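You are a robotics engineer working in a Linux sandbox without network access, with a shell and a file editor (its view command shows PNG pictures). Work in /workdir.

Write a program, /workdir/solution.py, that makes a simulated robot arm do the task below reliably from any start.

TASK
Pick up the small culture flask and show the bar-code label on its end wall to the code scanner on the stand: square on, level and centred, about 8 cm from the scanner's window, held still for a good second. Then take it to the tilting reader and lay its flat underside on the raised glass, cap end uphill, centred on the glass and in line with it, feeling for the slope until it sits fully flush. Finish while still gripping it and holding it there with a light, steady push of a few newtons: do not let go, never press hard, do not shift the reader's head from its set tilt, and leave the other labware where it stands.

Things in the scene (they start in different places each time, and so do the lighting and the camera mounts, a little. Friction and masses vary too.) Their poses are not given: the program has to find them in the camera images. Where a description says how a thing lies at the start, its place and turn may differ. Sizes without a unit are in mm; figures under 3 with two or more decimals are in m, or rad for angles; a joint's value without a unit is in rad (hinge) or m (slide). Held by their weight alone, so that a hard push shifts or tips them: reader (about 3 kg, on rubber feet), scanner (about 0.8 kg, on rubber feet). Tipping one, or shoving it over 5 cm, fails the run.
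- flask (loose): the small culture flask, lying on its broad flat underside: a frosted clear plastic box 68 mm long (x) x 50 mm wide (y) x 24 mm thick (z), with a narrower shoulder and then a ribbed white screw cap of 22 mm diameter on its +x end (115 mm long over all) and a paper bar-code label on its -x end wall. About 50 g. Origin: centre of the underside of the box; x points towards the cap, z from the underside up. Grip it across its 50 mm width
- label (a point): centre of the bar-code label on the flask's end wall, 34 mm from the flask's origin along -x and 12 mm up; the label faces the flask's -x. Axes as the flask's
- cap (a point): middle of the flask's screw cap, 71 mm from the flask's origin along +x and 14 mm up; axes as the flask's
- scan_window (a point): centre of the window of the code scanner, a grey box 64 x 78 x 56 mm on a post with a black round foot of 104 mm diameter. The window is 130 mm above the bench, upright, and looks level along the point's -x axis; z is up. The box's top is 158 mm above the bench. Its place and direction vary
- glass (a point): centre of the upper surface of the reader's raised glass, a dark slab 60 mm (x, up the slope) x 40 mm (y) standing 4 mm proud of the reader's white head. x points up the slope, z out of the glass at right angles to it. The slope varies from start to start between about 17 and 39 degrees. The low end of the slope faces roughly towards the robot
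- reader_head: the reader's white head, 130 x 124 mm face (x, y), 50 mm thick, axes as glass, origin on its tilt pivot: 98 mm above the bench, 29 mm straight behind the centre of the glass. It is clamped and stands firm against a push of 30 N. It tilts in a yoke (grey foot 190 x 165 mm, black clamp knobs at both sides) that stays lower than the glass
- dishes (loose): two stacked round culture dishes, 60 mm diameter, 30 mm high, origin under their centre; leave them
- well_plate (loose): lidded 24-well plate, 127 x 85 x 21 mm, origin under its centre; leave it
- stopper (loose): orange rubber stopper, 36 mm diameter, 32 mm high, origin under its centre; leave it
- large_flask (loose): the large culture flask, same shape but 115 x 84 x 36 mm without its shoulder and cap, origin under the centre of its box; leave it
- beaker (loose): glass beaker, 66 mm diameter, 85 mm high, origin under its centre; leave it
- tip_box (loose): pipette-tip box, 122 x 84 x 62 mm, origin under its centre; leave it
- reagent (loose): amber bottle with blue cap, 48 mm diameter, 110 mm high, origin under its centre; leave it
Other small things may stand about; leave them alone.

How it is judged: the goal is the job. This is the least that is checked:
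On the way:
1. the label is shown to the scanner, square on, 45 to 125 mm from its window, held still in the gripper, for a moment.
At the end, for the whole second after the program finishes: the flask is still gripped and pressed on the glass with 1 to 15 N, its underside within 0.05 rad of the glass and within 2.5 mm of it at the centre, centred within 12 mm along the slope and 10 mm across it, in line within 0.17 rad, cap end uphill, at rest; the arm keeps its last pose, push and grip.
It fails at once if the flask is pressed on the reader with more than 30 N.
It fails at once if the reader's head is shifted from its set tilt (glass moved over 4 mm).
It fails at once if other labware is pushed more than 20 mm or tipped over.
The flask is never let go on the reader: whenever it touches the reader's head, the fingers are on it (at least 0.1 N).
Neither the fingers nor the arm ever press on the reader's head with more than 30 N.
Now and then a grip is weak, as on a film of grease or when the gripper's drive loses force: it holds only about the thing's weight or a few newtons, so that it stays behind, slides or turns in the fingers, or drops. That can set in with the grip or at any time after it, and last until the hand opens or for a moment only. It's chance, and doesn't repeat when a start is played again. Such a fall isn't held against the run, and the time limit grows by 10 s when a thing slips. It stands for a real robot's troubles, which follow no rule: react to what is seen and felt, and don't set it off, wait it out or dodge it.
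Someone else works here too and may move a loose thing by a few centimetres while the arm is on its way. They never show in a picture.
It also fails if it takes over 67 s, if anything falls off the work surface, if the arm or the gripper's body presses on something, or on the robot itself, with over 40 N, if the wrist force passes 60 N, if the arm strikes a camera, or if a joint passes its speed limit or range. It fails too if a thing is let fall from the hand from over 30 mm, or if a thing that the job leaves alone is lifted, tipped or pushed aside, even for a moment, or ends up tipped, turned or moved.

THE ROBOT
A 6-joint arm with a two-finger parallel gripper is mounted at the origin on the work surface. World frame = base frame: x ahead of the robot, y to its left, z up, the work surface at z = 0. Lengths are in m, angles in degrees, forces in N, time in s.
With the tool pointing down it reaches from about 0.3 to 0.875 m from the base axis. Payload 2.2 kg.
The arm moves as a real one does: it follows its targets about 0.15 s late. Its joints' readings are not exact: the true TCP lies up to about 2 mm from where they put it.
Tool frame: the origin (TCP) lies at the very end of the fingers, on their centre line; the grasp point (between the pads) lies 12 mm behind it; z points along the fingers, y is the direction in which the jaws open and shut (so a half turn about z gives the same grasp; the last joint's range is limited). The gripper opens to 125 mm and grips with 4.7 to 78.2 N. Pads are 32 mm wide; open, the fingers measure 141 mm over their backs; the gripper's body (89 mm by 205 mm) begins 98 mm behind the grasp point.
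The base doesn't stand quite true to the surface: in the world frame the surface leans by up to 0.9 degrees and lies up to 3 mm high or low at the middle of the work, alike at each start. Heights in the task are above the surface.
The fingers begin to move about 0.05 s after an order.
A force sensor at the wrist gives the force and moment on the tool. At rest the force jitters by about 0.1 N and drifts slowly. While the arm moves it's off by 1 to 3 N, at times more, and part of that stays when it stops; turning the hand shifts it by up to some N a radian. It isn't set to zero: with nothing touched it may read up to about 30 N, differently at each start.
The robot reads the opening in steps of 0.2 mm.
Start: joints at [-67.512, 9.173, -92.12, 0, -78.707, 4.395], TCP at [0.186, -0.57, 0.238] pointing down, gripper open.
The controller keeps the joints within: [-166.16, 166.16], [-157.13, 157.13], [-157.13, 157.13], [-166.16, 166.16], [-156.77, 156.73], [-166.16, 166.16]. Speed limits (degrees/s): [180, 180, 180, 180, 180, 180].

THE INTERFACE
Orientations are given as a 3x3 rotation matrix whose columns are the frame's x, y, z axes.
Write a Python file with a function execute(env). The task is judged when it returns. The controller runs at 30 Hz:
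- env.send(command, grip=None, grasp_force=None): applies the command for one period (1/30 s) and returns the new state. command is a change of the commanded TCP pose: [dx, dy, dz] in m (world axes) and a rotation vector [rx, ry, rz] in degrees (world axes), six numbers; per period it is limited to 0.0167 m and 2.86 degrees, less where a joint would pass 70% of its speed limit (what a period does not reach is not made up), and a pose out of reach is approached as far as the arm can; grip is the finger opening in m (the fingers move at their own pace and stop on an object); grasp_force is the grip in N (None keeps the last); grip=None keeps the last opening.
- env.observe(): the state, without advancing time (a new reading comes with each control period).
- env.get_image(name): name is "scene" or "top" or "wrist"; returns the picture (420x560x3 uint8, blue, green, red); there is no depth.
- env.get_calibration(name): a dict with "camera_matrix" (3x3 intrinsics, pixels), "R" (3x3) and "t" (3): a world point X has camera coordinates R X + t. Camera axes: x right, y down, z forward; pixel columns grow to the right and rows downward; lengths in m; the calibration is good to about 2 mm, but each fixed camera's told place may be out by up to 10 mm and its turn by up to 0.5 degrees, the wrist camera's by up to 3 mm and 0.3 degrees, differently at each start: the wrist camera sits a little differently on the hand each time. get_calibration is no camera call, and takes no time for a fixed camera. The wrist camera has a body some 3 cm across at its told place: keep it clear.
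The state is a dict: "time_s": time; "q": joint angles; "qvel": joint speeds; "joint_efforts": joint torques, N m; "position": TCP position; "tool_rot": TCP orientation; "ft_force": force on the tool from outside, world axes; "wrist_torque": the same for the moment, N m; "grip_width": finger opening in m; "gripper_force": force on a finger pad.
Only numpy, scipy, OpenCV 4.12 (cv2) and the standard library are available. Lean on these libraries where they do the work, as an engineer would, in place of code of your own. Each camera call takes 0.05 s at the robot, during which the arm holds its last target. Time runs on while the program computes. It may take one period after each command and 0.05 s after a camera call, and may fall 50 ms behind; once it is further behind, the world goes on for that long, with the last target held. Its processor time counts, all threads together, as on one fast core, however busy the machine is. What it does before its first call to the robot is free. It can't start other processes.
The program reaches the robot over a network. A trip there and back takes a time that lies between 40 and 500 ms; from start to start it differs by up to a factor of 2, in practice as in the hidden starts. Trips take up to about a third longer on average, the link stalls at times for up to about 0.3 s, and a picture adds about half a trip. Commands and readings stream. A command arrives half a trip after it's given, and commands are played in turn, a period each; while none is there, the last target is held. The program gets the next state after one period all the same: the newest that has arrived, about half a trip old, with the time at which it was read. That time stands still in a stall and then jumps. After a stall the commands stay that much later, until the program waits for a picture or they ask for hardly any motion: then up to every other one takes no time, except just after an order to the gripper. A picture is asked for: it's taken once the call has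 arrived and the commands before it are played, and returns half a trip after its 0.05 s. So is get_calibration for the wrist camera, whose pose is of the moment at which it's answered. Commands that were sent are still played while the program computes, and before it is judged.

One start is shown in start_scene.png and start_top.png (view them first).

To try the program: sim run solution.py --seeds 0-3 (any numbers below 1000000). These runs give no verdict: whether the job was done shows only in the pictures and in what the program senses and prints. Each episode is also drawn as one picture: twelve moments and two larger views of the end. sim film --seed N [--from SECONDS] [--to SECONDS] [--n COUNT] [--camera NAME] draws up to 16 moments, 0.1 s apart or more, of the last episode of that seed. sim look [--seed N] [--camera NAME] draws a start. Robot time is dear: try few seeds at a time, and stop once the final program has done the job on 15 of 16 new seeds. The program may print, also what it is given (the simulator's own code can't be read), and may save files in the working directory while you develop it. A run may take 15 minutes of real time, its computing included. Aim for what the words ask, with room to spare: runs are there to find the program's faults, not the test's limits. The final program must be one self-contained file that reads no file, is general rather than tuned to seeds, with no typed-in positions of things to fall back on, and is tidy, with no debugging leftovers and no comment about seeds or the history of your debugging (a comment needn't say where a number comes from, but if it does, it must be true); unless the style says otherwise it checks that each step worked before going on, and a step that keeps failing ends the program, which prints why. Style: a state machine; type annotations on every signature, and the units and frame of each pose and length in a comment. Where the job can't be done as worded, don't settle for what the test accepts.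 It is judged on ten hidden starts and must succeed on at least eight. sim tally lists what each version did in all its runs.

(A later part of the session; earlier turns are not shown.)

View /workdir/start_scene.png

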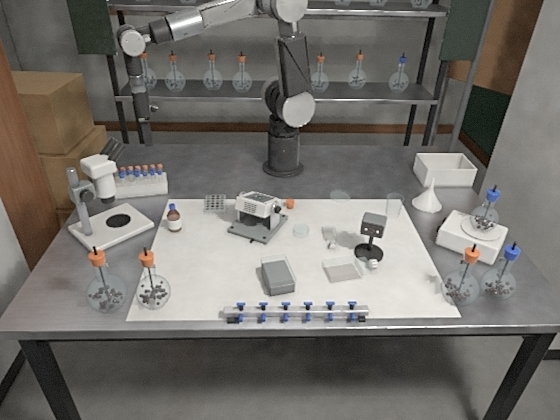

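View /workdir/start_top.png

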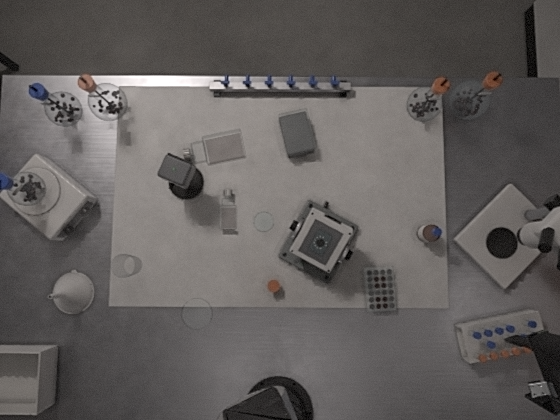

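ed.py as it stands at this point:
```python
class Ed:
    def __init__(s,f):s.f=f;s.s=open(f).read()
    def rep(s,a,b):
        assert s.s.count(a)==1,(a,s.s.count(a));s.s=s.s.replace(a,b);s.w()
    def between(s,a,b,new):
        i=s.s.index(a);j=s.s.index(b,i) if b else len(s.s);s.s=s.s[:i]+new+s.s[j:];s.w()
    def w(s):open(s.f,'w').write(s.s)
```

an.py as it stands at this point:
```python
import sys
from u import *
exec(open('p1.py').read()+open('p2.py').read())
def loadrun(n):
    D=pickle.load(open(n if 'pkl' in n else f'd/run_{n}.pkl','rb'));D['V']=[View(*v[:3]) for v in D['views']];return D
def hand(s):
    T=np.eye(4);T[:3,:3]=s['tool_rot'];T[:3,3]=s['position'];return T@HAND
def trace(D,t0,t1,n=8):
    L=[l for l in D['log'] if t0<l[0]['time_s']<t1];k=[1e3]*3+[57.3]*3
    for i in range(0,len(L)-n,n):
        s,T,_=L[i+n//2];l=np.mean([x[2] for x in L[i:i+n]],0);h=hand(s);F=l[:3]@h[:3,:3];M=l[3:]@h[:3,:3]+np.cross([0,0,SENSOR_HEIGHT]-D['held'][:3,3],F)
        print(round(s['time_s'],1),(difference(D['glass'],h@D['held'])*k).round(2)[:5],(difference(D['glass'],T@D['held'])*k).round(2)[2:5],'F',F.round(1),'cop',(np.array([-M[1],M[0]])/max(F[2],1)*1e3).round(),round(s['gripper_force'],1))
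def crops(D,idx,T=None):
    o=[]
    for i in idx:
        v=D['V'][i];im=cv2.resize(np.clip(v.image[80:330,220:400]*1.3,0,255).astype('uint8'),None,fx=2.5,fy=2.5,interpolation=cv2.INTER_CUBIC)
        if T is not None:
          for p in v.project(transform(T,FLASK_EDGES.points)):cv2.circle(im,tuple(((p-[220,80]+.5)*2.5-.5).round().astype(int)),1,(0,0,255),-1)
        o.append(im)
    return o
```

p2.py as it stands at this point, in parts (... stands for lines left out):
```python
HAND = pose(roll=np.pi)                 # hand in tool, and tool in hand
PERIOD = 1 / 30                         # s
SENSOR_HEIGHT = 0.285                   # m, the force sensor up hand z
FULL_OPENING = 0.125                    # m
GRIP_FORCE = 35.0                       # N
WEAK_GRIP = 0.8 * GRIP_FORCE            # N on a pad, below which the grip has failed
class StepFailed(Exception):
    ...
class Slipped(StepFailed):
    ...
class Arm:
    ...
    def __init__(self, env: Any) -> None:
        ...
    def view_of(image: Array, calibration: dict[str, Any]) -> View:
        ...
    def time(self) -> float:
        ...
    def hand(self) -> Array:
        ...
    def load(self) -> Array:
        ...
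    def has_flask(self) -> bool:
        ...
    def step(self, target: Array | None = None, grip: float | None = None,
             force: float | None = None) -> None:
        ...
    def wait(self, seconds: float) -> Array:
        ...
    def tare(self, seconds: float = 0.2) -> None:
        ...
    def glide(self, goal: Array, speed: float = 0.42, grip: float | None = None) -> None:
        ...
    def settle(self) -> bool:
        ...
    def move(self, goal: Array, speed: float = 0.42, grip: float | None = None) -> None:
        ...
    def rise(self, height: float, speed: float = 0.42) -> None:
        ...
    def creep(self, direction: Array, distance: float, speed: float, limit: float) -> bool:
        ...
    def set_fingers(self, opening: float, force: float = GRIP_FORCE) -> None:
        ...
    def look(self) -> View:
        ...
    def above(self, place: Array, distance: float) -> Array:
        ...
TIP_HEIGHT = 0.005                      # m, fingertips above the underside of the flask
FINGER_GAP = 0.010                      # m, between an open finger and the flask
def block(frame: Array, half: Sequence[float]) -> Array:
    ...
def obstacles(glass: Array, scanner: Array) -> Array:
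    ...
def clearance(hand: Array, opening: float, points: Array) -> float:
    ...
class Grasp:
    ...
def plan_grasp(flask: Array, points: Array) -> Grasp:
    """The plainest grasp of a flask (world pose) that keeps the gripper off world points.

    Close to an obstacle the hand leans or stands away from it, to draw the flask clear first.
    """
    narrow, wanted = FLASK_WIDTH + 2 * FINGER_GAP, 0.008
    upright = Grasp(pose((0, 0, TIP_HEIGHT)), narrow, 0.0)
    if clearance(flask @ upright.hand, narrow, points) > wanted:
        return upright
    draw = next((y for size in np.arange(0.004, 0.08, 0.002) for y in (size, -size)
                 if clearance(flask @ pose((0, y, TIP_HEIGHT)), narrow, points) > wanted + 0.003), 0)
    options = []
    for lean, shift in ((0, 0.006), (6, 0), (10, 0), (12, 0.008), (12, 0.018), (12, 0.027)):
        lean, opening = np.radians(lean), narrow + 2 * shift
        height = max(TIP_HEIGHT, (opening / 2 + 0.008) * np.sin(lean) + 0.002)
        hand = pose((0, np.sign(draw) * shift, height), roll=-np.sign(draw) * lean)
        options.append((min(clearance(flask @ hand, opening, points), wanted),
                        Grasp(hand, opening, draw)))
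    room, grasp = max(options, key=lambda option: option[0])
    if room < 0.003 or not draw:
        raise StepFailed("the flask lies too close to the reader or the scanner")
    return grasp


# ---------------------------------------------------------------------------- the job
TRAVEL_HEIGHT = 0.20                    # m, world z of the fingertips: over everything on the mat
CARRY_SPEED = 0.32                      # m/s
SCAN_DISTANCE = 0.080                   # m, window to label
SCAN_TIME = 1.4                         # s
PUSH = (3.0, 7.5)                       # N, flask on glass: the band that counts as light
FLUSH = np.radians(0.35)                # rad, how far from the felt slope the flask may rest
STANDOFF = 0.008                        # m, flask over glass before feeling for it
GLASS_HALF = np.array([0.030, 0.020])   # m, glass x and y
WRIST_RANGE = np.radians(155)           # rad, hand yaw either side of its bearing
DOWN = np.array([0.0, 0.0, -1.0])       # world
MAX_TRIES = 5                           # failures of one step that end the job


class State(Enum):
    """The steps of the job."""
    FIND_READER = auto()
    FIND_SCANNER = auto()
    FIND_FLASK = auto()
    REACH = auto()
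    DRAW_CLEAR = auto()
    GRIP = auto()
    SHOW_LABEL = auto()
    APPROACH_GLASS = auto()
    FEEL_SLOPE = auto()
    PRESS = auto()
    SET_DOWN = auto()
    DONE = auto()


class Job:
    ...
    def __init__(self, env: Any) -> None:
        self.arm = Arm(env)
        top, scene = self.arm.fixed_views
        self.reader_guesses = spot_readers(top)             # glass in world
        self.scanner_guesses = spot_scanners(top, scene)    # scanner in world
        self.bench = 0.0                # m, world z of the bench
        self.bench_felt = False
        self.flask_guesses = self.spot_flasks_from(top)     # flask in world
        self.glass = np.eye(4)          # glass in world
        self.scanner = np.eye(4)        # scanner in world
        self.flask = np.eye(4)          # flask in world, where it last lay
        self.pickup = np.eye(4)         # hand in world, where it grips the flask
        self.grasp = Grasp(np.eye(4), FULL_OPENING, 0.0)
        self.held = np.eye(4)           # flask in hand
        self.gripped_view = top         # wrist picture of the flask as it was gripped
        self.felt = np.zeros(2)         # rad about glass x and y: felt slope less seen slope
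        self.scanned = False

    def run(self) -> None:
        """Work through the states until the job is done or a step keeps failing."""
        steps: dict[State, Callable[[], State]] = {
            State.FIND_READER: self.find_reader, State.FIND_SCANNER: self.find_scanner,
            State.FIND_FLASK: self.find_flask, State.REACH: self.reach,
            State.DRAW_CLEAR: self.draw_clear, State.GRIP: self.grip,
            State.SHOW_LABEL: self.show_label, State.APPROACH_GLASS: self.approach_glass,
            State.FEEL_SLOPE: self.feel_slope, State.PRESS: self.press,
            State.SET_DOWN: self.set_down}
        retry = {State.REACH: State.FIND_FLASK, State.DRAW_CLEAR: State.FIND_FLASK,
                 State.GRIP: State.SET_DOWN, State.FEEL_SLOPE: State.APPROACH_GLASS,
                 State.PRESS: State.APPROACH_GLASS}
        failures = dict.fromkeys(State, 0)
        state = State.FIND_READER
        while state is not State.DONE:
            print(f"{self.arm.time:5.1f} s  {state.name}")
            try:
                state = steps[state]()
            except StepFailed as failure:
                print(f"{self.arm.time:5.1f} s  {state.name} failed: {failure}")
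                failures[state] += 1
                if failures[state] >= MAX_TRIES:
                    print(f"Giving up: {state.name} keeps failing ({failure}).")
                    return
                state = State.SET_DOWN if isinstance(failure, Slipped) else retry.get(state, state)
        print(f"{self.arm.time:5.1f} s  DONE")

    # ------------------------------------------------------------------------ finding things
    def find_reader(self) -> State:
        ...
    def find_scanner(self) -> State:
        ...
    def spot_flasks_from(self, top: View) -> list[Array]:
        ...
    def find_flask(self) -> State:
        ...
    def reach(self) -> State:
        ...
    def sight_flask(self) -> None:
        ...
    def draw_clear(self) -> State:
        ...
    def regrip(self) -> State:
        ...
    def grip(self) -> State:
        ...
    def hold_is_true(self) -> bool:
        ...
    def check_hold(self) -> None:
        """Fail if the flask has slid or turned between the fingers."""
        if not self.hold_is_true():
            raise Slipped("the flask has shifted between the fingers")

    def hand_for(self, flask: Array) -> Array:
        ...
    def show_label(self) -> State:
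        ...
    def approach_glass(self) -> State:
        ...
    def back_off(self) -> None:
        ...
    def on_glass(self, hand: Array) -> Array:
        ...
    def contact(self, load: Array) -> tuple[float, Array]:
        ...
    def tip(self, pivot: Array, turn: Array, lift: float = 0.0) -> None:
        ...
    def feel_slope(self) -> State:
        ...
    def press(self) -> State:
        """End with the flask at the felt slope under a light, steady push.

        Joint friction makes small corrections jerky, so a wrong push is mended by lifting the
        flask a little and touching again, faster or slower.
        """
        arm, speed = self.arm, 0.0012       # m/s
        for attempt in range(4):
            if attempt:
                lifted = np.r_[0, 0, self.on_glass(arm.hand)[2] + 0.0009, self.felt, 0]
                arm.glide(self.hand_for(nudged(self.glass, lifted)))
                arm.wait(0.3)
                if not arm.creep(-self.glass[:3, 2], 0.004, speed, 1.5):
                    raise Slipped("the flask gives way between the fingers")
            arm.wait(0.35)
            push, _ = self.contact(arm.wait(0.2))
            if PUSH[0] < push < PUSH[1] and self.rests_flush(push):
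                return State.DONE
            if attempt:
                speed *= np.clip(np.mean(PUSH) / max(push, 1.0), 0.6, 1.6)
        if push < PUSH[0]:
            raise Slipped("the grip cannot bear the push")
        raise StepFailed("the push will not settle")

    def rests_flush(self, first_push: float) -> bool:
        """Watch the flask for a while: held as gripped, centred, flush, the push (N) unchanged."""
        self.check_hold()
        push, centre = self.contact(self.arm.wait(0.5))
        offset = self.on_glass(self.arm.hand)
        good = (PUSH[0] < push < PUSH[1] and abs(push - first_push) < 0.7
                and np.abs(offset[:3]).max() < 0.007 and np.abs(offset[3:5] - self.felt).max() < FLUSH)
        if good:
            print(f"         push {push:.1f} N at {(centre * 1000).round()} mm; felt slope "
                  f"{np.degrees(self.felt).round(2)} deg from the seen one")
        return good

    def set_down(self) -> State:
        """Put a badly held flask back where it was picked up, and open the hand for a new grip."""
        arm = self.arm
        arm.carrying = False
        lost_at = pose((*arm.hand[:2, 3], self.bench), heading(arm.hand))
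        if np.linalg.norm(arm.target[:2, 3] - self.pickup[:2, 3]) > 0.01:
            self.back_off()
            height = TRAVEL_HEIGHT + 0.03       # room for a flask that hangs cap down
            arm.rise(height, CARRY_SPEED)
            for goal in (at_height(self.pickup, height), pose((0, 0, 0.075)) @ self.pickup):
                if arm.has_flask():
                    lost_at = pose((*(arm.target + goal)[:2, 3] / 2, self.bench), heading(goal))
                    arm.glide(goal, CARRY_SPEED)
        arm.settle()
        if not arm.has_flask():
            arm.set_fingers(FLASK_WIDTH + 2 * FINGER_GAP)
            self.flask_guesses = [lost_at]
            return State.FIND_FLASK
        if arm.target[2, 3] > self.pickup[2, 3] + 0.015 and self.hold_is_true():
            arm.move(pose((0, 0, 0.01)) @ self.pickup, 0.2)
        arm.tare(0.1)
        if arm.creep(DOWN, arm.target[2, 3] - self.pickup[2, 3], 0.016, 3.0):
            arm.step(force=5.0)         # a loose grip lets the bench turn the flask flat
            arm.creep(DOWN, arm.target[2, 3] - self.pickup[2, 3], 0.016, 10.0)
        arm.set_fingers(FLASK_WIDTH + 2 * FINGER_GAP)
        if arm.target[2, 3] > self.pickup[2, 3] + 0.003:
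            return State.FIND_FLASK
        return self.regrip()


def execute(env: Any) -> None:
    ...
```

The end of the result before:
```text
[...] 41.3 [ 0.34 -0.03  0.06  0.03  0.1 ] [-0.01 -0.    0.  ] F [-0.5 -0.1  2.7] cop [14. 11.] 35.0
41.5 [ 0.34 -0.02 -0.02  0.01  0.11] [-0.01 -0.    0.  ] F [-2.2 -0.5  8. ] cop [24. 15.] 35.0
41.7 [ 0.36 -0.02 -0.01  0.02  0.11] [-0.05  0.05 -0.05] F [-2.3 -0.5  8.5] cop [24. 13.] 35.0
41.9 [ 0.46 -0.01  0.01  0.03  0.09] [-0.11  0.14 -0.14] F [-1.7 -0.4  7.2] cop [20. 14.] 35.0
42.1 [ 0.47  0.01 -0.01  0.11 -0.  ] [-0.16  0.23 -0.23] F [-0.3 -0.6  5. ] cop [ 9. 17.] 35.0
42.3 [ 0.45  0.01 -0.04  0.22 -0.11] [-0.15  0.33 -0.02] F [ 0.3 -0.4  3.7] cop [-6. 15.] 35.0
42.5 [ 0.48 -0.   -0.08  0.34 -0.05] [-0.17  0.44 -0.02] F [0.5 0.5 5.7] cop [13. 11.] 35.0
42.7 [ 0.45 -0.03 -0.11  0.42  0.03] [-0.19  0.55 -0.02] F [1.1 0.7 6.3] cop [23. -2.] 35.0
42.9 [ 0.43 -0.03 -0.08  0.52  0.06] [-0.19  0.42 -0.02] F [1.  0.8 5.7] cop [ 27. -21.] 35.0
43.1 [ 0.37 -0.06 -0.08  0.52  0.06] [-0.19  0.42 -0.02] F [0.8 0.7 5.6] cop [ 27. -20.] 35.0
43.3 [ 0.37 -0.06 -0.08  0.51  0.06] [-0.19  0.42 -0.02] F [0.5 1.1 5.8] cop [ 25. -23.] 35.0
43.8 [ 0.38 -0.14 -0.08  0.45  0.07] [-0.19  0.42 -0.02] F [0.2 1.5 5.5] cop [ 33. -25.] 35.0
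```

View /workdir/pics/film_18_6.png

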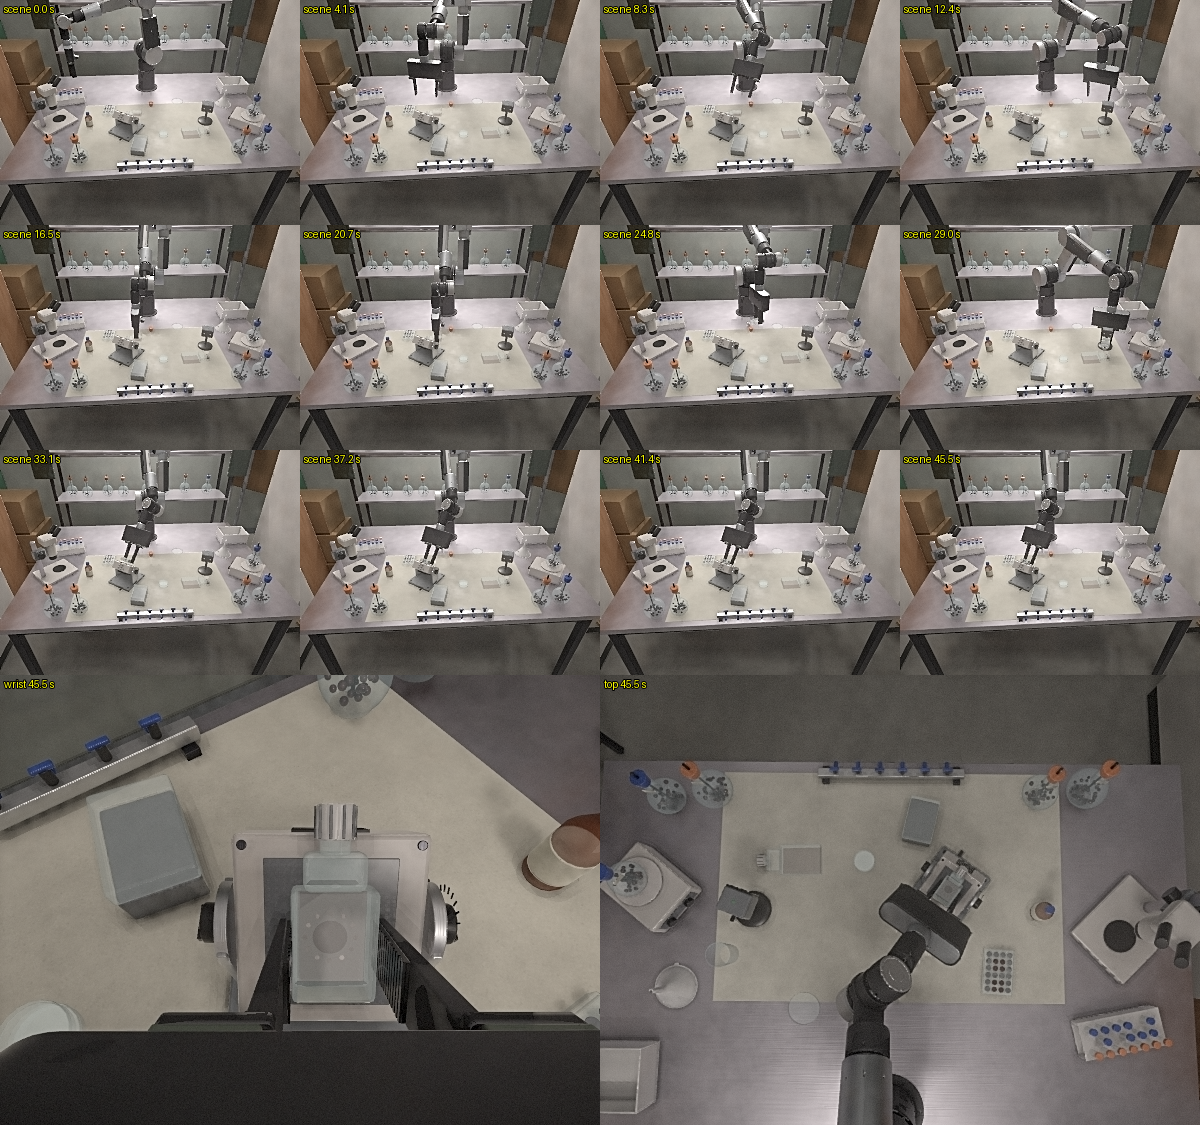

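```bash
cd /workdir; python3 - <<'E'
from ed import Ed
e=Ed('p2.py')
e.between("        arm, speed = self.arm, 0.0012","    def rests_flush",'''        arm, speed = self.arm, 0.0009       # m/s
        for attempt in range(4):
            if attempt:
                self.touch_again(speed)
            arm.wait(0.35)
            push, _ = self.contact(arm.wait(0.2))
            if PUSH[0] < push < PUSH[1] and self.rests_flush(push):
                return State.DONE
            if arm.time > self.deadline - 5 and push > 1:
                print(f"Giving up: no time left to trim the push; holding it at {push:.1f} N.")
                return State.FAILED
            if attempt:
                speed *= np.clip(np.mean(PUSH) / max(push, 1.0), 0.6, 1.6)
        if push < PUSH[0]:
            raise Slipped("the grip cannot bear the push")
        raise StepFailed("the push will not settle")

    def touch_again(self, speed: float) -> None:
        """Lift the flask just off the glass and bring it back at speed (m/s), at the felt slope."""
        arm = self.arm
        lifted = np.r_[0, 0, self.on_glass(arm.hand)[2] + 0.001, self.felt, 0]
        arm.glide(self.hand_for(nudged(self.glass, lifted)))
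        end = arm.time + 1.5
        while self.contact(arm.wait(0.1))[0] > 0.6:
            if arm.time > end:
                raise StepFailed("the flask does not come off the glass")
        if not arm.creep(-self.glass[:3, 2], 0.004, speed, 1.0):
            raise Slipped("the flask gives way between the fingers")

''')
e.rep("PUSH = (3.0, 7.5)","PUSH = (3.0, 8.0)")
e.rep("    DONE = auto()\n","    DONE = auto()\n    FAILED = auto()\n")
e.rep("while state is not State.DONE:","while state in steps:")
e.rep('''keeps failing ({failure}).")
                    return
                state = State.SET_DOWN if isinstance(failure, Slipped) else retry.get(state, state)
        print(f"{self.arm.time:5.1f} s  DONE")''','''keeps failing ({failure}).")
                    state = State.FAILED
                elif isinstance(failure, Slipped):
                    state = State.SET_DOWN
                else:
                    state = retry.get(state, state)
        print(f"{self.arm.time:5.1f} s  {state.name}")''')
e.rep("        self.scanned = False\n","        self.scanned = False\n        self.deadline = TIME_LIMIT      # s\n")
e.rep("MAX_TRIES =","TIME_LIMIT = 67.0                       # s\nSLIP_ALLOWANCE = 10.0                   # s more, once the flask has slipped\nMAX_TRIES =")
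e.rep('''        if not self.hold_is_true():
''','''        if not self.hold_is_true():
            self.deadline = TIME_LIMIT + SLIP_ALLOWANCE
''')
e.rep("            self.flask_guesses = [lost_at]\n","            self.flask_guesses, self.deadline = [lost_at], TIME_LIMIT + SLIP_ALLOWANCE\n")
E
cat p1.py p2.py dev.py > t.py; cat > r.sh <<'E'
sim run ${2:-t.py} --seeds $1 > last.log; grep -v -E 'locate_|fit v|fit_flask|\[cap|drawn|printed|glass at|scanner at' last.log | sed -E 's/\(forces smoothed[^)]*\)//' | awk '/ s  [A-Z_]+$/{printf "%s %s | ",$1,$3;next}{print}'
grep -h '\[cap' last.log | awk '{print $(NF-3)}' | sort -n | head -3 | xargs echo lowest cap likeness
E
bash r.sh 8-15
```

```text
seed 8: ran (43.41 s, 0.82 s of it while the program computed)
  peaks : {'wrist_N': 10.74, 'joint_speed': 0.54}; upsets: ['flask was moved 16 mm at 13.3 s']
0.5 FIND_READER | 6.5 FIND_SCANNER | 10.8 FIND_FLASK | 12.8 REACH |      14.5 s  REACH failed: the flask has moved
14.5 FIND_FLASK | 16.4 REACH | 23.2 GRIP | 25.1 SHOW_LABEL | 29.9 APPROACH_GLASS | 34.2 FEEL_SLOPE | 39.3 PRESS |              push 6.7 N at [9. 3.] mm; felt slope [ 0.43 -0.48] deg from the seen one
40.8 DONE |     after end: (6.6, [8.0, 3.0]) (6.6, [8.0, 4.0]) (6.6, [10.0, 3.0]) (6.6, [8.0, 2.0])
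    saved d/run_20251953.pkl bench 0.0019 held [ 0.0006  0.001  -0.005 ]
seed 9: ran (48.76 s, 1.07 s of it while the program computed)
  peaks : {'wrist_N': 17.42, 'joint_speed': 0.53}; upsets: ['flask was moved 22 mm at 14.2 s']
0.4 FIND_READER | 6.7 FIND_SCANNER | 11.4 FIND_FLASK | 13.7 REACH |      15.7 s  REACH failed: the flask has moved
15.7 FIND_FLASK | 17.2 REACH | 24.5 GRIP | 26.4 SHOW_LABEL | 31.4 APPROACH_GLASS | 36.1 FEEL_SLOPE | 42.0 PRESS |              push 3.5 N at [ 14. -16.] mm; felt slope [ 0.57 -0.33] deg from the seen one
46.1 DONE |     after end: (3.7, [19.0, -15.0]) (3.7, [10.0, -22.0]) (3.6, [13.0, -17.0]) (3.7, [10.0, -20.0])
    saved d/run_20256843.pkl bench 0.0005 held [ 0.0001 -0.001  -0.005 ]
seed 10: ran (46.24 s, 0.97 s of it while the program computed)
  peaks : {'wrist_N': 9.1, 'joint_speed': 0.53}
0.5 FIND_READER | 6.3 FIND_SCANNER | 10.8 FIND_FLASK | 13.0 REACH | 19.6 GRIP | 21.5 SHOW_LABEL | 26.7 APPROACH_GLASS | 31.4 FEEL_SLOPE | 37.7 PRESS |              push 5.1 N at [ 11. -10.] mm; felt slope [ 0.   -0.19] deg from the seen one
43.6 DONE |     after end: (5.1, [11.0, -8.0]) (5.1, [6.0, -8.0]) (5.1, [7.0, -9.0]) (5.2, [7.0, -10.0])
    saved d/run_20255834.pkl bench 0.0013 held [ 0.001   0.0024 -0.005 ]
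seed 11: ran (53.97 s, 0.62 s of it while the program computed)
  peaks : {'wrist_N': 13.05, 'joint_speed': 0.45}
0.5 FIND_READER | 6.1 FIND_SCANNER | 10.3 FIND_FLASK | 12.5 REACH | 19.2 GRIP | 21.1 SHOW_LABEL | 26.3 APPROACH_GLASS | 30.7 FEEL_SLOPE | 36.5 PRESS |      38.8 s  PRESS failed: the flask does not come off the glass
38.8 APPROACH_GLASS | 41.4 FEEL_SLOPE | 46.1 PRESS |              push 3.5 N at [20. 17.] mm; felt slope [ 0.31 -0.87] deg from the seen one
51.3 DONE |     after end: (3.4, [18.0, 20.0]) (3.5, [17.0, 20.0]) (3.5, [22.0, 17.0]) (3.5, [17.0, 18.0])
    saved d/run_20272923.pkl bench 0.0016 held [ 0.0006 -0.0008 -0.005 ]
seed 12: ran (40.34 s, 0.59 s of it while the program computed)
  peaks : {'wrist_N': 9.33, 'joint_speed': 0.46}
0.5 FIND_READER | 6.1 FIND_SCANNER | 10.5 FIND_FLASK | 12.3 REACH | 19.1 GRIP | 21.0 SHOW_LABEL | 25.5 APPROACH_GLASS | 30.5 FEEL_SLOPE | 36.3 PRESS |              push 6.7 N at [ 9. 15.] mm; felt slope [ 0.24 -0.18] deg from the seen one
37.7 DONE |     after end: (6.7, [7.0, 14.0]) (6.7, [7.0, 14.0]) (6.7, [8.0, 17.0]) (6.6, [8.0, 13.0])
    saved d/run_20341756.pkl bench 0.0016 held [ 0.0008  0.0005 -0.005 ]
seed 13: ran (38.93 s, 0.85 s of it while the program computed)
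  peaks : {'wrist_N': 8.77, 'joint_speed': 0.51}; upsets: ['flask was moved 32 mm at 6.8 s']
0.4 FIND_READER | 6.0 FIND_SCANNER | 10.0 FIND_FLASK | 12.0 REACH | 19.0 GRIP | 20.6 SHOW_LABEL | 25.6 APPROACH_GLASS | 30.0 FEEL_SLOPE | 35.0 PRESS |              push 7.1 N at [-1. 22.] mm; felt slope [ 0.36 -1.01] deg from the seen one
36.3 DONE |     after end: (7.2, [-3.0, 20.0]) (7.1, [-1.0, 20.0]) (7.1, [-1.0, 21.0]) (7.1, [1.0, 21.0])
    saved d/run_20341391.pkl bench 0.0013 held [ 0.0004 -0.0018 -0.005 ]
seed 14: ran (51.34 s, 0.8 s of it while the program computed)
  peaks : {'wrist_N': 10.98, 'joint_speed': 0.47}
0.4 FIND_READER | 6.0 FIND_SCANNER |       8.7 s  FIND_SCANNER failed: the scanner is not in the wrist picture
8.7 FIND_SCANNER | 15.0 FIND_FLASK | 17.5 REACH | 23.6 DRAW_CLEAR | 27.7 GRIP | 29.4 SHOW_LABEL | 34.7 APPROACH_GLASS | 39.5 FEEL_SLOPE | 44.5 PRESS |              push 7.1 N at [  6. -15.] mm; felt slope [0.46 0.02] deg from the seen one
48.8 DONE |     after end: (7.1, [6.0, -14.0]) (7.1, [6.0, -16.0]) (7.1, [5.0, -17.0]) (7.1, [7.0, -16.0])
    saved d/run_20361541.pkl bench 0.0014 held [ 0.     -0.0004 -0.005 ]
seed 15: ran (49.42 s, 0.64 s of it while the program computed)
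  peaks : {'wrist_N': 9.6, 'joint_speed': 0.67}
0.6 FIND_READER | 8.2 FIND_SCANNER | 12.4 FIND_FLASK | 14.8 REACH | 21.3 DRAW_CLEAR | 24.7 GRIP | 26.8 SHOW_LABEL | 32.0 APPROACH_GLASS | 36.2 FEEL_SLOPE | 42.6 PRESS |              push 5.9 N at [  5. -23.] mm; felt slope [ 0.26 -0.14] deg from the seen one
46.7 DONE |     after end: (5.5, [4.0, -23.0]) (3.6, [-0.0, -34.0]) (3.4, [5.0, -30.0]) (3.3, [1.0, -30.0])
    saved d/run_20374674.pkl bench 0.0008 held [-0.0001  0.0031 -0.005 ]
8 run
lowest cap likeness 0.82 0.89 0.9
```

```bash
cd /workdir; grep -A14 'seed 14: ran' last.log; grep '\[cap' last.log | awk '$(NF-3)<0.93 || $3!="[0."' | head -30; python3 - <<'E'
from an import *
for n,a,b in(('20256843',39,46),('20272923',34,39),('20272923',46,51),('20374674',44.5,49)):
    D=loadrun(n);trace(D,a,b,8);print()
D=loadrun('20361541');T=[View(*f) for f in D['fixed']]
print([p[:2,3] for p in spot_scanners(*T)],D['scanner'][:3,3])
cv2.imwrite('a.png',grid([T[0].image,T[1].image]+[D['V'][i].image for i in (2,3,4,5)],2))
E
```

View /workdir/a.png

```text
seed 14: ran (51.34 s, 0.8 s of it while the program computed)
  peaks (forces smoothed over 0.04 s; joint_speed as a share of its limit): {'wrist_N': 10.98, 'joint_speed': 0.47}
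  printed:
      0.4 s  FIND_READER
               [locate_reader v0 seen 0.98 at [ 512.5583 -149.7472  124.7134] yaw -25.5 cpu 0.21]
               [fit v1 seen 0.94 d [-0.   0.7 -0.1  0.3 -0.1 -0. ] grip 0.0 ]
             glass at [ 0.5129 -0.1491  0.1246] m, slope 31.1 deg
      6.0 s  FIND_SCANNER
               [locate_scanner v2 seen 0.00 at [ 485. -630.  158.] yaw -26.2 cpu 0.00]
      8.7 s  FIND_SCANNER failed: the scanner is not in the wrist picture
      8.7 s  FIND_SCANNER
               [locate_scanner v3 seen 0.90 at [492.909  504.1746 158.    ] yaw -26.6 cpu 0.07]
             scanner at [0.493  0.5047 0.1605] m, facing -26.6 deg
     15.0 s  FIND_FLASK
               [fit_flask v5 seen 0.79 at [555.2673  18.6208   0.    ] yaw -39.2 cpu 0.24]
               [cap v11 [-0.25 -0.5 ] 0.82 grip 35.0 ]
               [cap v12 [0.   0.25] 0.89 grip 35.0 ]
               [cap v13 [0.   0.25] 0.9 grip 35.0 ]
               [cap v11 [ 0.   -0.25] 0.95 grip 35.0 ]
               [cap v12 [ 0.   -0.25] 0.97 grip 35.0 ]
               [cap v13 [ 0.   -0.25] 0.97 grip 35.0 ]
               [cap v9 [ 0.   -0.25] 0.98 grip 35.0 ]
               [cap v10 [ 0.   -0.25] 0.97 grip 35.0 ]
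               [cap v9 [ 0.   -0.25] 0.98 grip 34.9 ]
               [cap v10 [-0.25 -0.25] 0.95 grip 34.9 ]
               [cap v11 [-0.25  0.  ] 0.94 grip 34.9 ]
               [cap v12 [-0.25 -0.25] 0.95 grip 34.9 ]
               [cap v13 [-0.25  0.  ] 0.95 grip 34.9 ]
               [cap v9 [-0.25 -0.25] 0.92 grip 35.0 ]
               [cap v10 [-0.25  0.25] 0.93 grip 35.0 ]
               [cap v11 [0. 0.] 0.92 grip 35.0 ]
               [cap v9 [ 0.   -0.25] 0.98 grip 35.0 ]
               [cap v10 [ 0.   -0.25] 0.96 grip 35.0 ]
               [cap v11 [ 0.   -0.25] 0.96 grip 35.0 ]
               [cap v11 [-0.25 -0.25] 0.93 grip 35.0 ]
               [cap v10 [ 0.   -0.25] 0.96 grip 35.0 ]
39.1 [ 0.22  0.13  1.43  0.   -0.01] [ 1.43 -0.    0.  ] F [-0.9 -0.1  4.6] cop [20. 15.] 35.0
39.4 [ 0.2   0.11  1.43  0.   -0.01] [ 1.39  0.05 -0.05] F [-1.2 -0.1  5.3] cop [24. 14.] 35.0
39.7 [ 1.09  0.3   1.4   0.07 -0.13] [ 1.31  0.17 -0.17] F [-0.9 -0.2  4.2] cop [23. 21.] 35.0
39.9 [ 1.03  0.36  1.35  0.22 -0.27] [ 1.23  0.23 -0.23] F [0.4 0.  1.9] cop [18. 13.] 35.0
40.2 [ 0.45  0.2   1.31  0.26 -0.28] [ 1.15  0.23 -0.23] F [0.6 0.1 2.1] cop [ 7. 15.] 35.0
40.5 [ 0.39  0.22  1.32  0.26 -0.27] [ 1.07  0.23 -0.23] F [0.6 0.1 2.6] cop [15. 17.] 35.0
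40.7 [ 0.37  0.23  1.29  0.26 -0.28] [ 0.99  0.23 -0.23] F [0.8 0.1 2.7] cop [ 4. 18.] 35.0
41.0 [ 0.39  0.2   1.3   0.26 -0.28] [ 0.91  0.23 -0.23] F [0.7 0.2 2.9] cop [10. 17.] 35.0
41.3 [ 0.4   0.23  1.28  0.26 -0.27] [ 0.82  0.28 -0.28] F [0.4 0.2 4.8] cop [15. 21.] 35.0
41.5 [ 0.4   0.21  1.15  0.3  -0.32] [ 0.7   0.47 -0.47] F [-0.7  0.2 11.8] cop [11. 18.] 35.0
41.8 [ 0.4   0.21  1.07  0.48 -0.4 ] [ 0.75  0.67 -0.33] F [-0.5 -0.  16.9] cop [ 4. 13.] 35.0
42.1 [ 0.4   0.22  1.09  0.68 -0.38] [ 0.79  0.57 -0.33] F [ 0.7  0.6 17.8] cop [  3. -12.] 35.0
42.4 [ 0.4   0.16  1.06  0.64 -0.39] [ 0.79  0.57 -0.33] F [-0.1  2.  17.9] cop [  3. -13.] 35.0
42.6 [ 0.4   0.17  1.06  0.64 -0.39] [ 1.29  0.57 -0.33] F [-0.3  2.1 18. ] cop [  3. -12.] 35.0
42.9 [ 0.38  0.1   1.13  0.65 -0.41] [ 2.07  0.57 -0.33] F [ 0.5  1.8 10.9] cop [  2. -17.] 35.0
43.1 [-0.52 -0.77  1.19  0.56 -0.3 ] [ 2.07  0.57 -0.33] F [0.7 0.4 3.4] cop [13. -6.] 35.0
43.4 [-1.52 -0.95  1.3   0.51 -0.19] [ 2.07  0.57 -0.33] F [0.1 0.1 0.5] cop [ 15. -31.] 35.0
43.7 [-1.37 -0.32  1.61  0.54 -0.21] [ 1.83  0.57 -0.33] F [ 0.  -0.1 -0.2] cop [-1. 14.] 35.0
44.0 [-1.27 -0.3   1.64  0.54 -0.22] [ 1.59  0.57 -0.33] F [ 0.1 -0.  -0.3] cop [-33. -13.] 35.0
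44.2 [-0.25 -0.13  1.94  0.55 -0.29] [ 1.35  0.57 -0.33] F [ 0.1 -0.1 -0.3] cop [-32.  -1.] 35.0
44.5 [-0.02  0.17  1.52  0.58 -0.32] [ 1.11  0.57 -0.33] F [ 0.2 -0.  -0.1] cop [-55.  -2.] 35.0
44.7 [ 0.01  0.28  1.22  0.58 -0.33] [ 0.87  0.57 -0.33] F [-0.2 -0.   1.1] cop [ -3. -26.] 35.0
45.0 [ 0.08  0.31  1.18  0.58 -0.33] [ 1.12  0.57 -0.33] F [-0.8 -0.1  3.9] cop [ 20. -12.] 35.0
45.3 [ 0.08  0.33  1.18  0.58 -0.33] [ 1.12  0.57 -0.33] F [-0.8 -0.3  3.9] cop [21. -5.] 35.0
45.8 [ 0.27  0.41  1.18  0.6  -0.35] [ 1.12  0.57 -0.33] F [-0.5 -0.2  3.5] cop [ 12. -19.] 35.0

34.1 [ 0.56  0.1   2.23  0.2  -0.25] [ 2.04  0.2  -0.2 ] F [ 0.4 -0.1  1.4] cop [17. 63.] 34.9
34.4 [ 0.37  0.09  2.19  0.21 -0.24] [ 1.96  0.2  -0.2 ] F [ 0.5 -0.2  1.9] cop [29. 48.] 34.9
34.7 [ 0.33  0.11  2.19  0.22 -0.24] [ 1.88  0.2  -0.2 ] F [ 0.6 -0.3  2.3] cop [25. 36.] 34.9
35.0 [ 0.3   0.12  2.16  0.22 -0.24] [ 1.8  0.2 -0.2] F [ 0.7 -0.2  2.6] cop [19. 27.] 34.9
35.2 [ 0.27  0.13  2.17  0.22 -0.24] [ 1.72  0.2  -0.2 ] F [ 0.8 -0.3  2.9] cop [22. 26.] 34.9
35.5 [ 0.3   0.15  2.14  0.23 -0.24] [ 1.59  0.27 -0.27] F [ 0.5 -0.5  3.8] cop [23. 25.] 34.9
35.8 [ 0.29  0.13  1.96  0.26 -0.28] [ 1.43  0.47 -0.47] F [-0.6 -1.   9.4] cop [29. 16.] 34.9
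36.0 [ 0.29  0.15  1.85  0.43 -0.45] [ 1.34  0.67 -0.67] F [-1.1 -1.2 11.9] cop [26. 12.] 34.9
36.3 [ 0.29  0.12  1.79  0.63 -0.65] [ 1.33  0.55 -0.89] F [-0.9 -0.8 11.9] cop [18. -7.] 35.0
36.5 [ 0.36  0.08  1.77  0.65 -0.83] [ 1.39  0.55 -0.76] F [-1.4  1.1 13.2] cop [  6. -15.] 35.0
36.8 [ 0.4   0.06  1.8   0.64 -0.89] [ 1.39  0.55 -0.76] F [-1.3  1.3 13. ] cop [  0. -14.] 35.0
37.1 [ 0.4   0.09  1.8   0.64 -0.86] [ 1.39  0.55 -0.76] F [-0.9  1.  12.5] cop [  2. -15.] 35.0
37.4 [ 0.36  0.04  1.77  0.63 -0.86] [ 2.8   0.55 -0.76] F [-0.6  1.1 12.1] cop [  2. -14.] 35.0
37.6 [ 0.34  0.04  1.82  0.64 -0.86] [ 2.8   0.55 -0.76] F [0.7 1.4 8.4] cop [ -2. -17.] 34.9
37.9 [ 0.35  0.04  1.83  0.64 -0.86] [ 2.8   0.55 -0.76] F [0.9 1.3 7.7] cop [ -1. -14.] 34.9
38.1 [ 0.34  0.04  1.82  0.64 -0.86] [ 2.8   0.55 -0.76] F [0.9 1.3 7.6] cop [  0. -15.] 34.9
38.4 [ 0.34  0.04  1.82  0.64 -0.86] [ 2.8   0.55 -0.76] F [0.9 1.3 7.7] cop [ -2. -15.] 34.9
38.7 [ 0.35  0.    1.82  0.64 -0.86] [ 2.8   0.55 -0.76] F [0.8 1.4 7.6] cop [  0. -18.] 34.9

46.1 [ 0.13 -0.3   1.87  0.29 -0.89] [ 1.76  0.31 -0.87] F [ 1.  -0.9  4.9] cop [-6. 20.] 34.9
46.4 [-0.04 -0.1   1.85  0.3  -0.94] [ 1.76  0.31 -0.87] F [ 0.8 -1.   5.4] cop [-12.  27.] 34.9
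46.7 [-0.13  0.03  1.84  0.33 -0.93] [ 1.76  0.31 -0.87] F [ 0.9 -1.3  6. ] cop [-10.  23.] 34.9
47.2 [-0.15  0.01  1.82  0.32 -0.91] [ 1.76  0.31 -0.87] F [ 0.8 -1.4  6.6] cop [-7. 22.] 34.9
47.5 [-0.12  0.05  1.84  0.33 -0.91] [ 1.82  0.31 -0.87] F [ 0.8 -1.5  6.6] cop [-8. 24.] 34.9
47.7 [-0.12  0.06  1.85  0.32 -0.91] [ 2.84  0.31 -0.87] F [ 1.  -1.3  6.2] cop [-10.  24.] 34.9
48.0 [-0.58  0.2   1.87  0.34 -0.85] [ 2.84  0.31 -0.87] F [ 1.1 -0.1  4.2] cop [ 1. 12.] 34.9
48.3 [-1.44 -0.18  1.9   0.29 -0.74] [ 2.84  0.31 -0.87] F [0.3 0.2 1.2] cop [28.  5.] 34.9
48.5 [-1.21 -0.2   2.28  0.29 -0.74] [ 2.78  0.31 -0.87] F [-0.1  0.   0. ] cop [ 12. -21.] 34.9
48.8 [-0.68 -0.    2.67  0.31 -0.79] [ 2.54  0.31 -0.87] F [-0.1 -0.   0.1] cop [13.  0.] 34.9
49.1 [-0.49 -0.09  2.73  0.3  -0.81] [ 2.3   0.31 -0.87] F [-0.  0.  0.] cop [-12. -24.] 34.9
49.3 [-0.23 -0.    2.75  0.31 -0.84] [ 2.06  0.31 -0.87] F [-0.2  0.   0.1] cop [ 21. -26.] 34.9
49.6 [-0.1   0.19  2.26  0.32 -0.86] [ 1.82  0.31 -0.87] F [-0.2  0.   0.1] cop [ 19. -24.] 34.9
49.9 [-0.11  0.31  1.9   0.33 -0.86] [ 1.58  0.31 -0.87] F [-0.3  0.   0.5] cop [ 43. -15.] 34.9
50.1 [-0.06  0.32  1.87  0.32 -0.87] [ 1.79  0.31 -0.87] F [-0.9 -0.2  2.8] cop [27. 14.] 34.9
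50.4 [-0.05  0.3   1.85  0.32 -0.87] [ 1.79  0.31 -0.87] F [-1.1 -0.2  3.5] cop [30. 13.] 34.9

44.6 [-0.37 -0.29 -2.1   0.23 -0.12] [-2.51  0.26 -0.14] F [-0.   0.3 -0.2] cop [  3. -96.] 35.0
44.9 [-0.37  0.12 -2.4   0.26 -0.11] [-2.75  0.26 -0.14] F [ 0.1  0.2 -0.4] cop [-30. -68.] 35.0
45.2 [-0.41  0.41 -2.65  0.29 -0.11] [-2.99  0.26 -0.14] F [ 0.   0.2 -0.1] cop [-29. -71.] 35.0
45.5 [ 0.05  0.42 -2.72  0.29 -0.15] [-2.8   0.26 -0.14] F [-0.7  0.1  3.4] cop [  6. -10.] 35.0
45.7 [ 0.2   0.41 -2.72  0.29 -0.15] [-2.8   0.26 -0.14] F [-1.2  0.5  5.6] cop [  5. -18.] 35.0
46.0 [ 0.23  0.35 -2.75  0.29 -0.15] [-2.8   0.26 -0.14] F [-1.2  0.7  5.8] cop [  3. -20.] 35.0
46.5 [ 0.28  0.34 -2.74  0.29 -0.16] [-2.8   0.26 -0.14] F [-1.3  0.8  5.9] cop [  5. -23.] 35.0
46.8 [ 0.27  0.35 -2.74  0.29 -0.15] [-2.8   0.26 -0.14] F [-1.4  0.8  6. ] cop [  7. -21.] 35.0
47.0 [ 0.35  0.28 -2.73  0.3  -0.16] [-2.8   0.26 -0.14] F [-0.8  0.8  4.7] cop [ -1. -27.] 35.0
47.3 [ 0.41  0.23 -2.72  0.29 -0.17] [-2.8   0.26 -0.14] F [-0.5  0.9  3.4] cop [  2. -32.] 35.0
47.6 [ 0.44  0.25 -2.7   0.29 -0.17] [-2.8   0.26 -0.14] F [-0.5  0.9  3.4] cop [  6. -31.] 35.0
47.8 [ 0.38  0.23 -2.73  0.29 -0.17] [-2.8   0.26 -0.14] F [-0.4  0.9  3.3] cop [  1. -30.] 35.0

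[array([ 0.485, -0.63 ]), array([0.48, 0.48]), array([ 0.505, -0.155])] [0.493  0.5047 0.1605]
```

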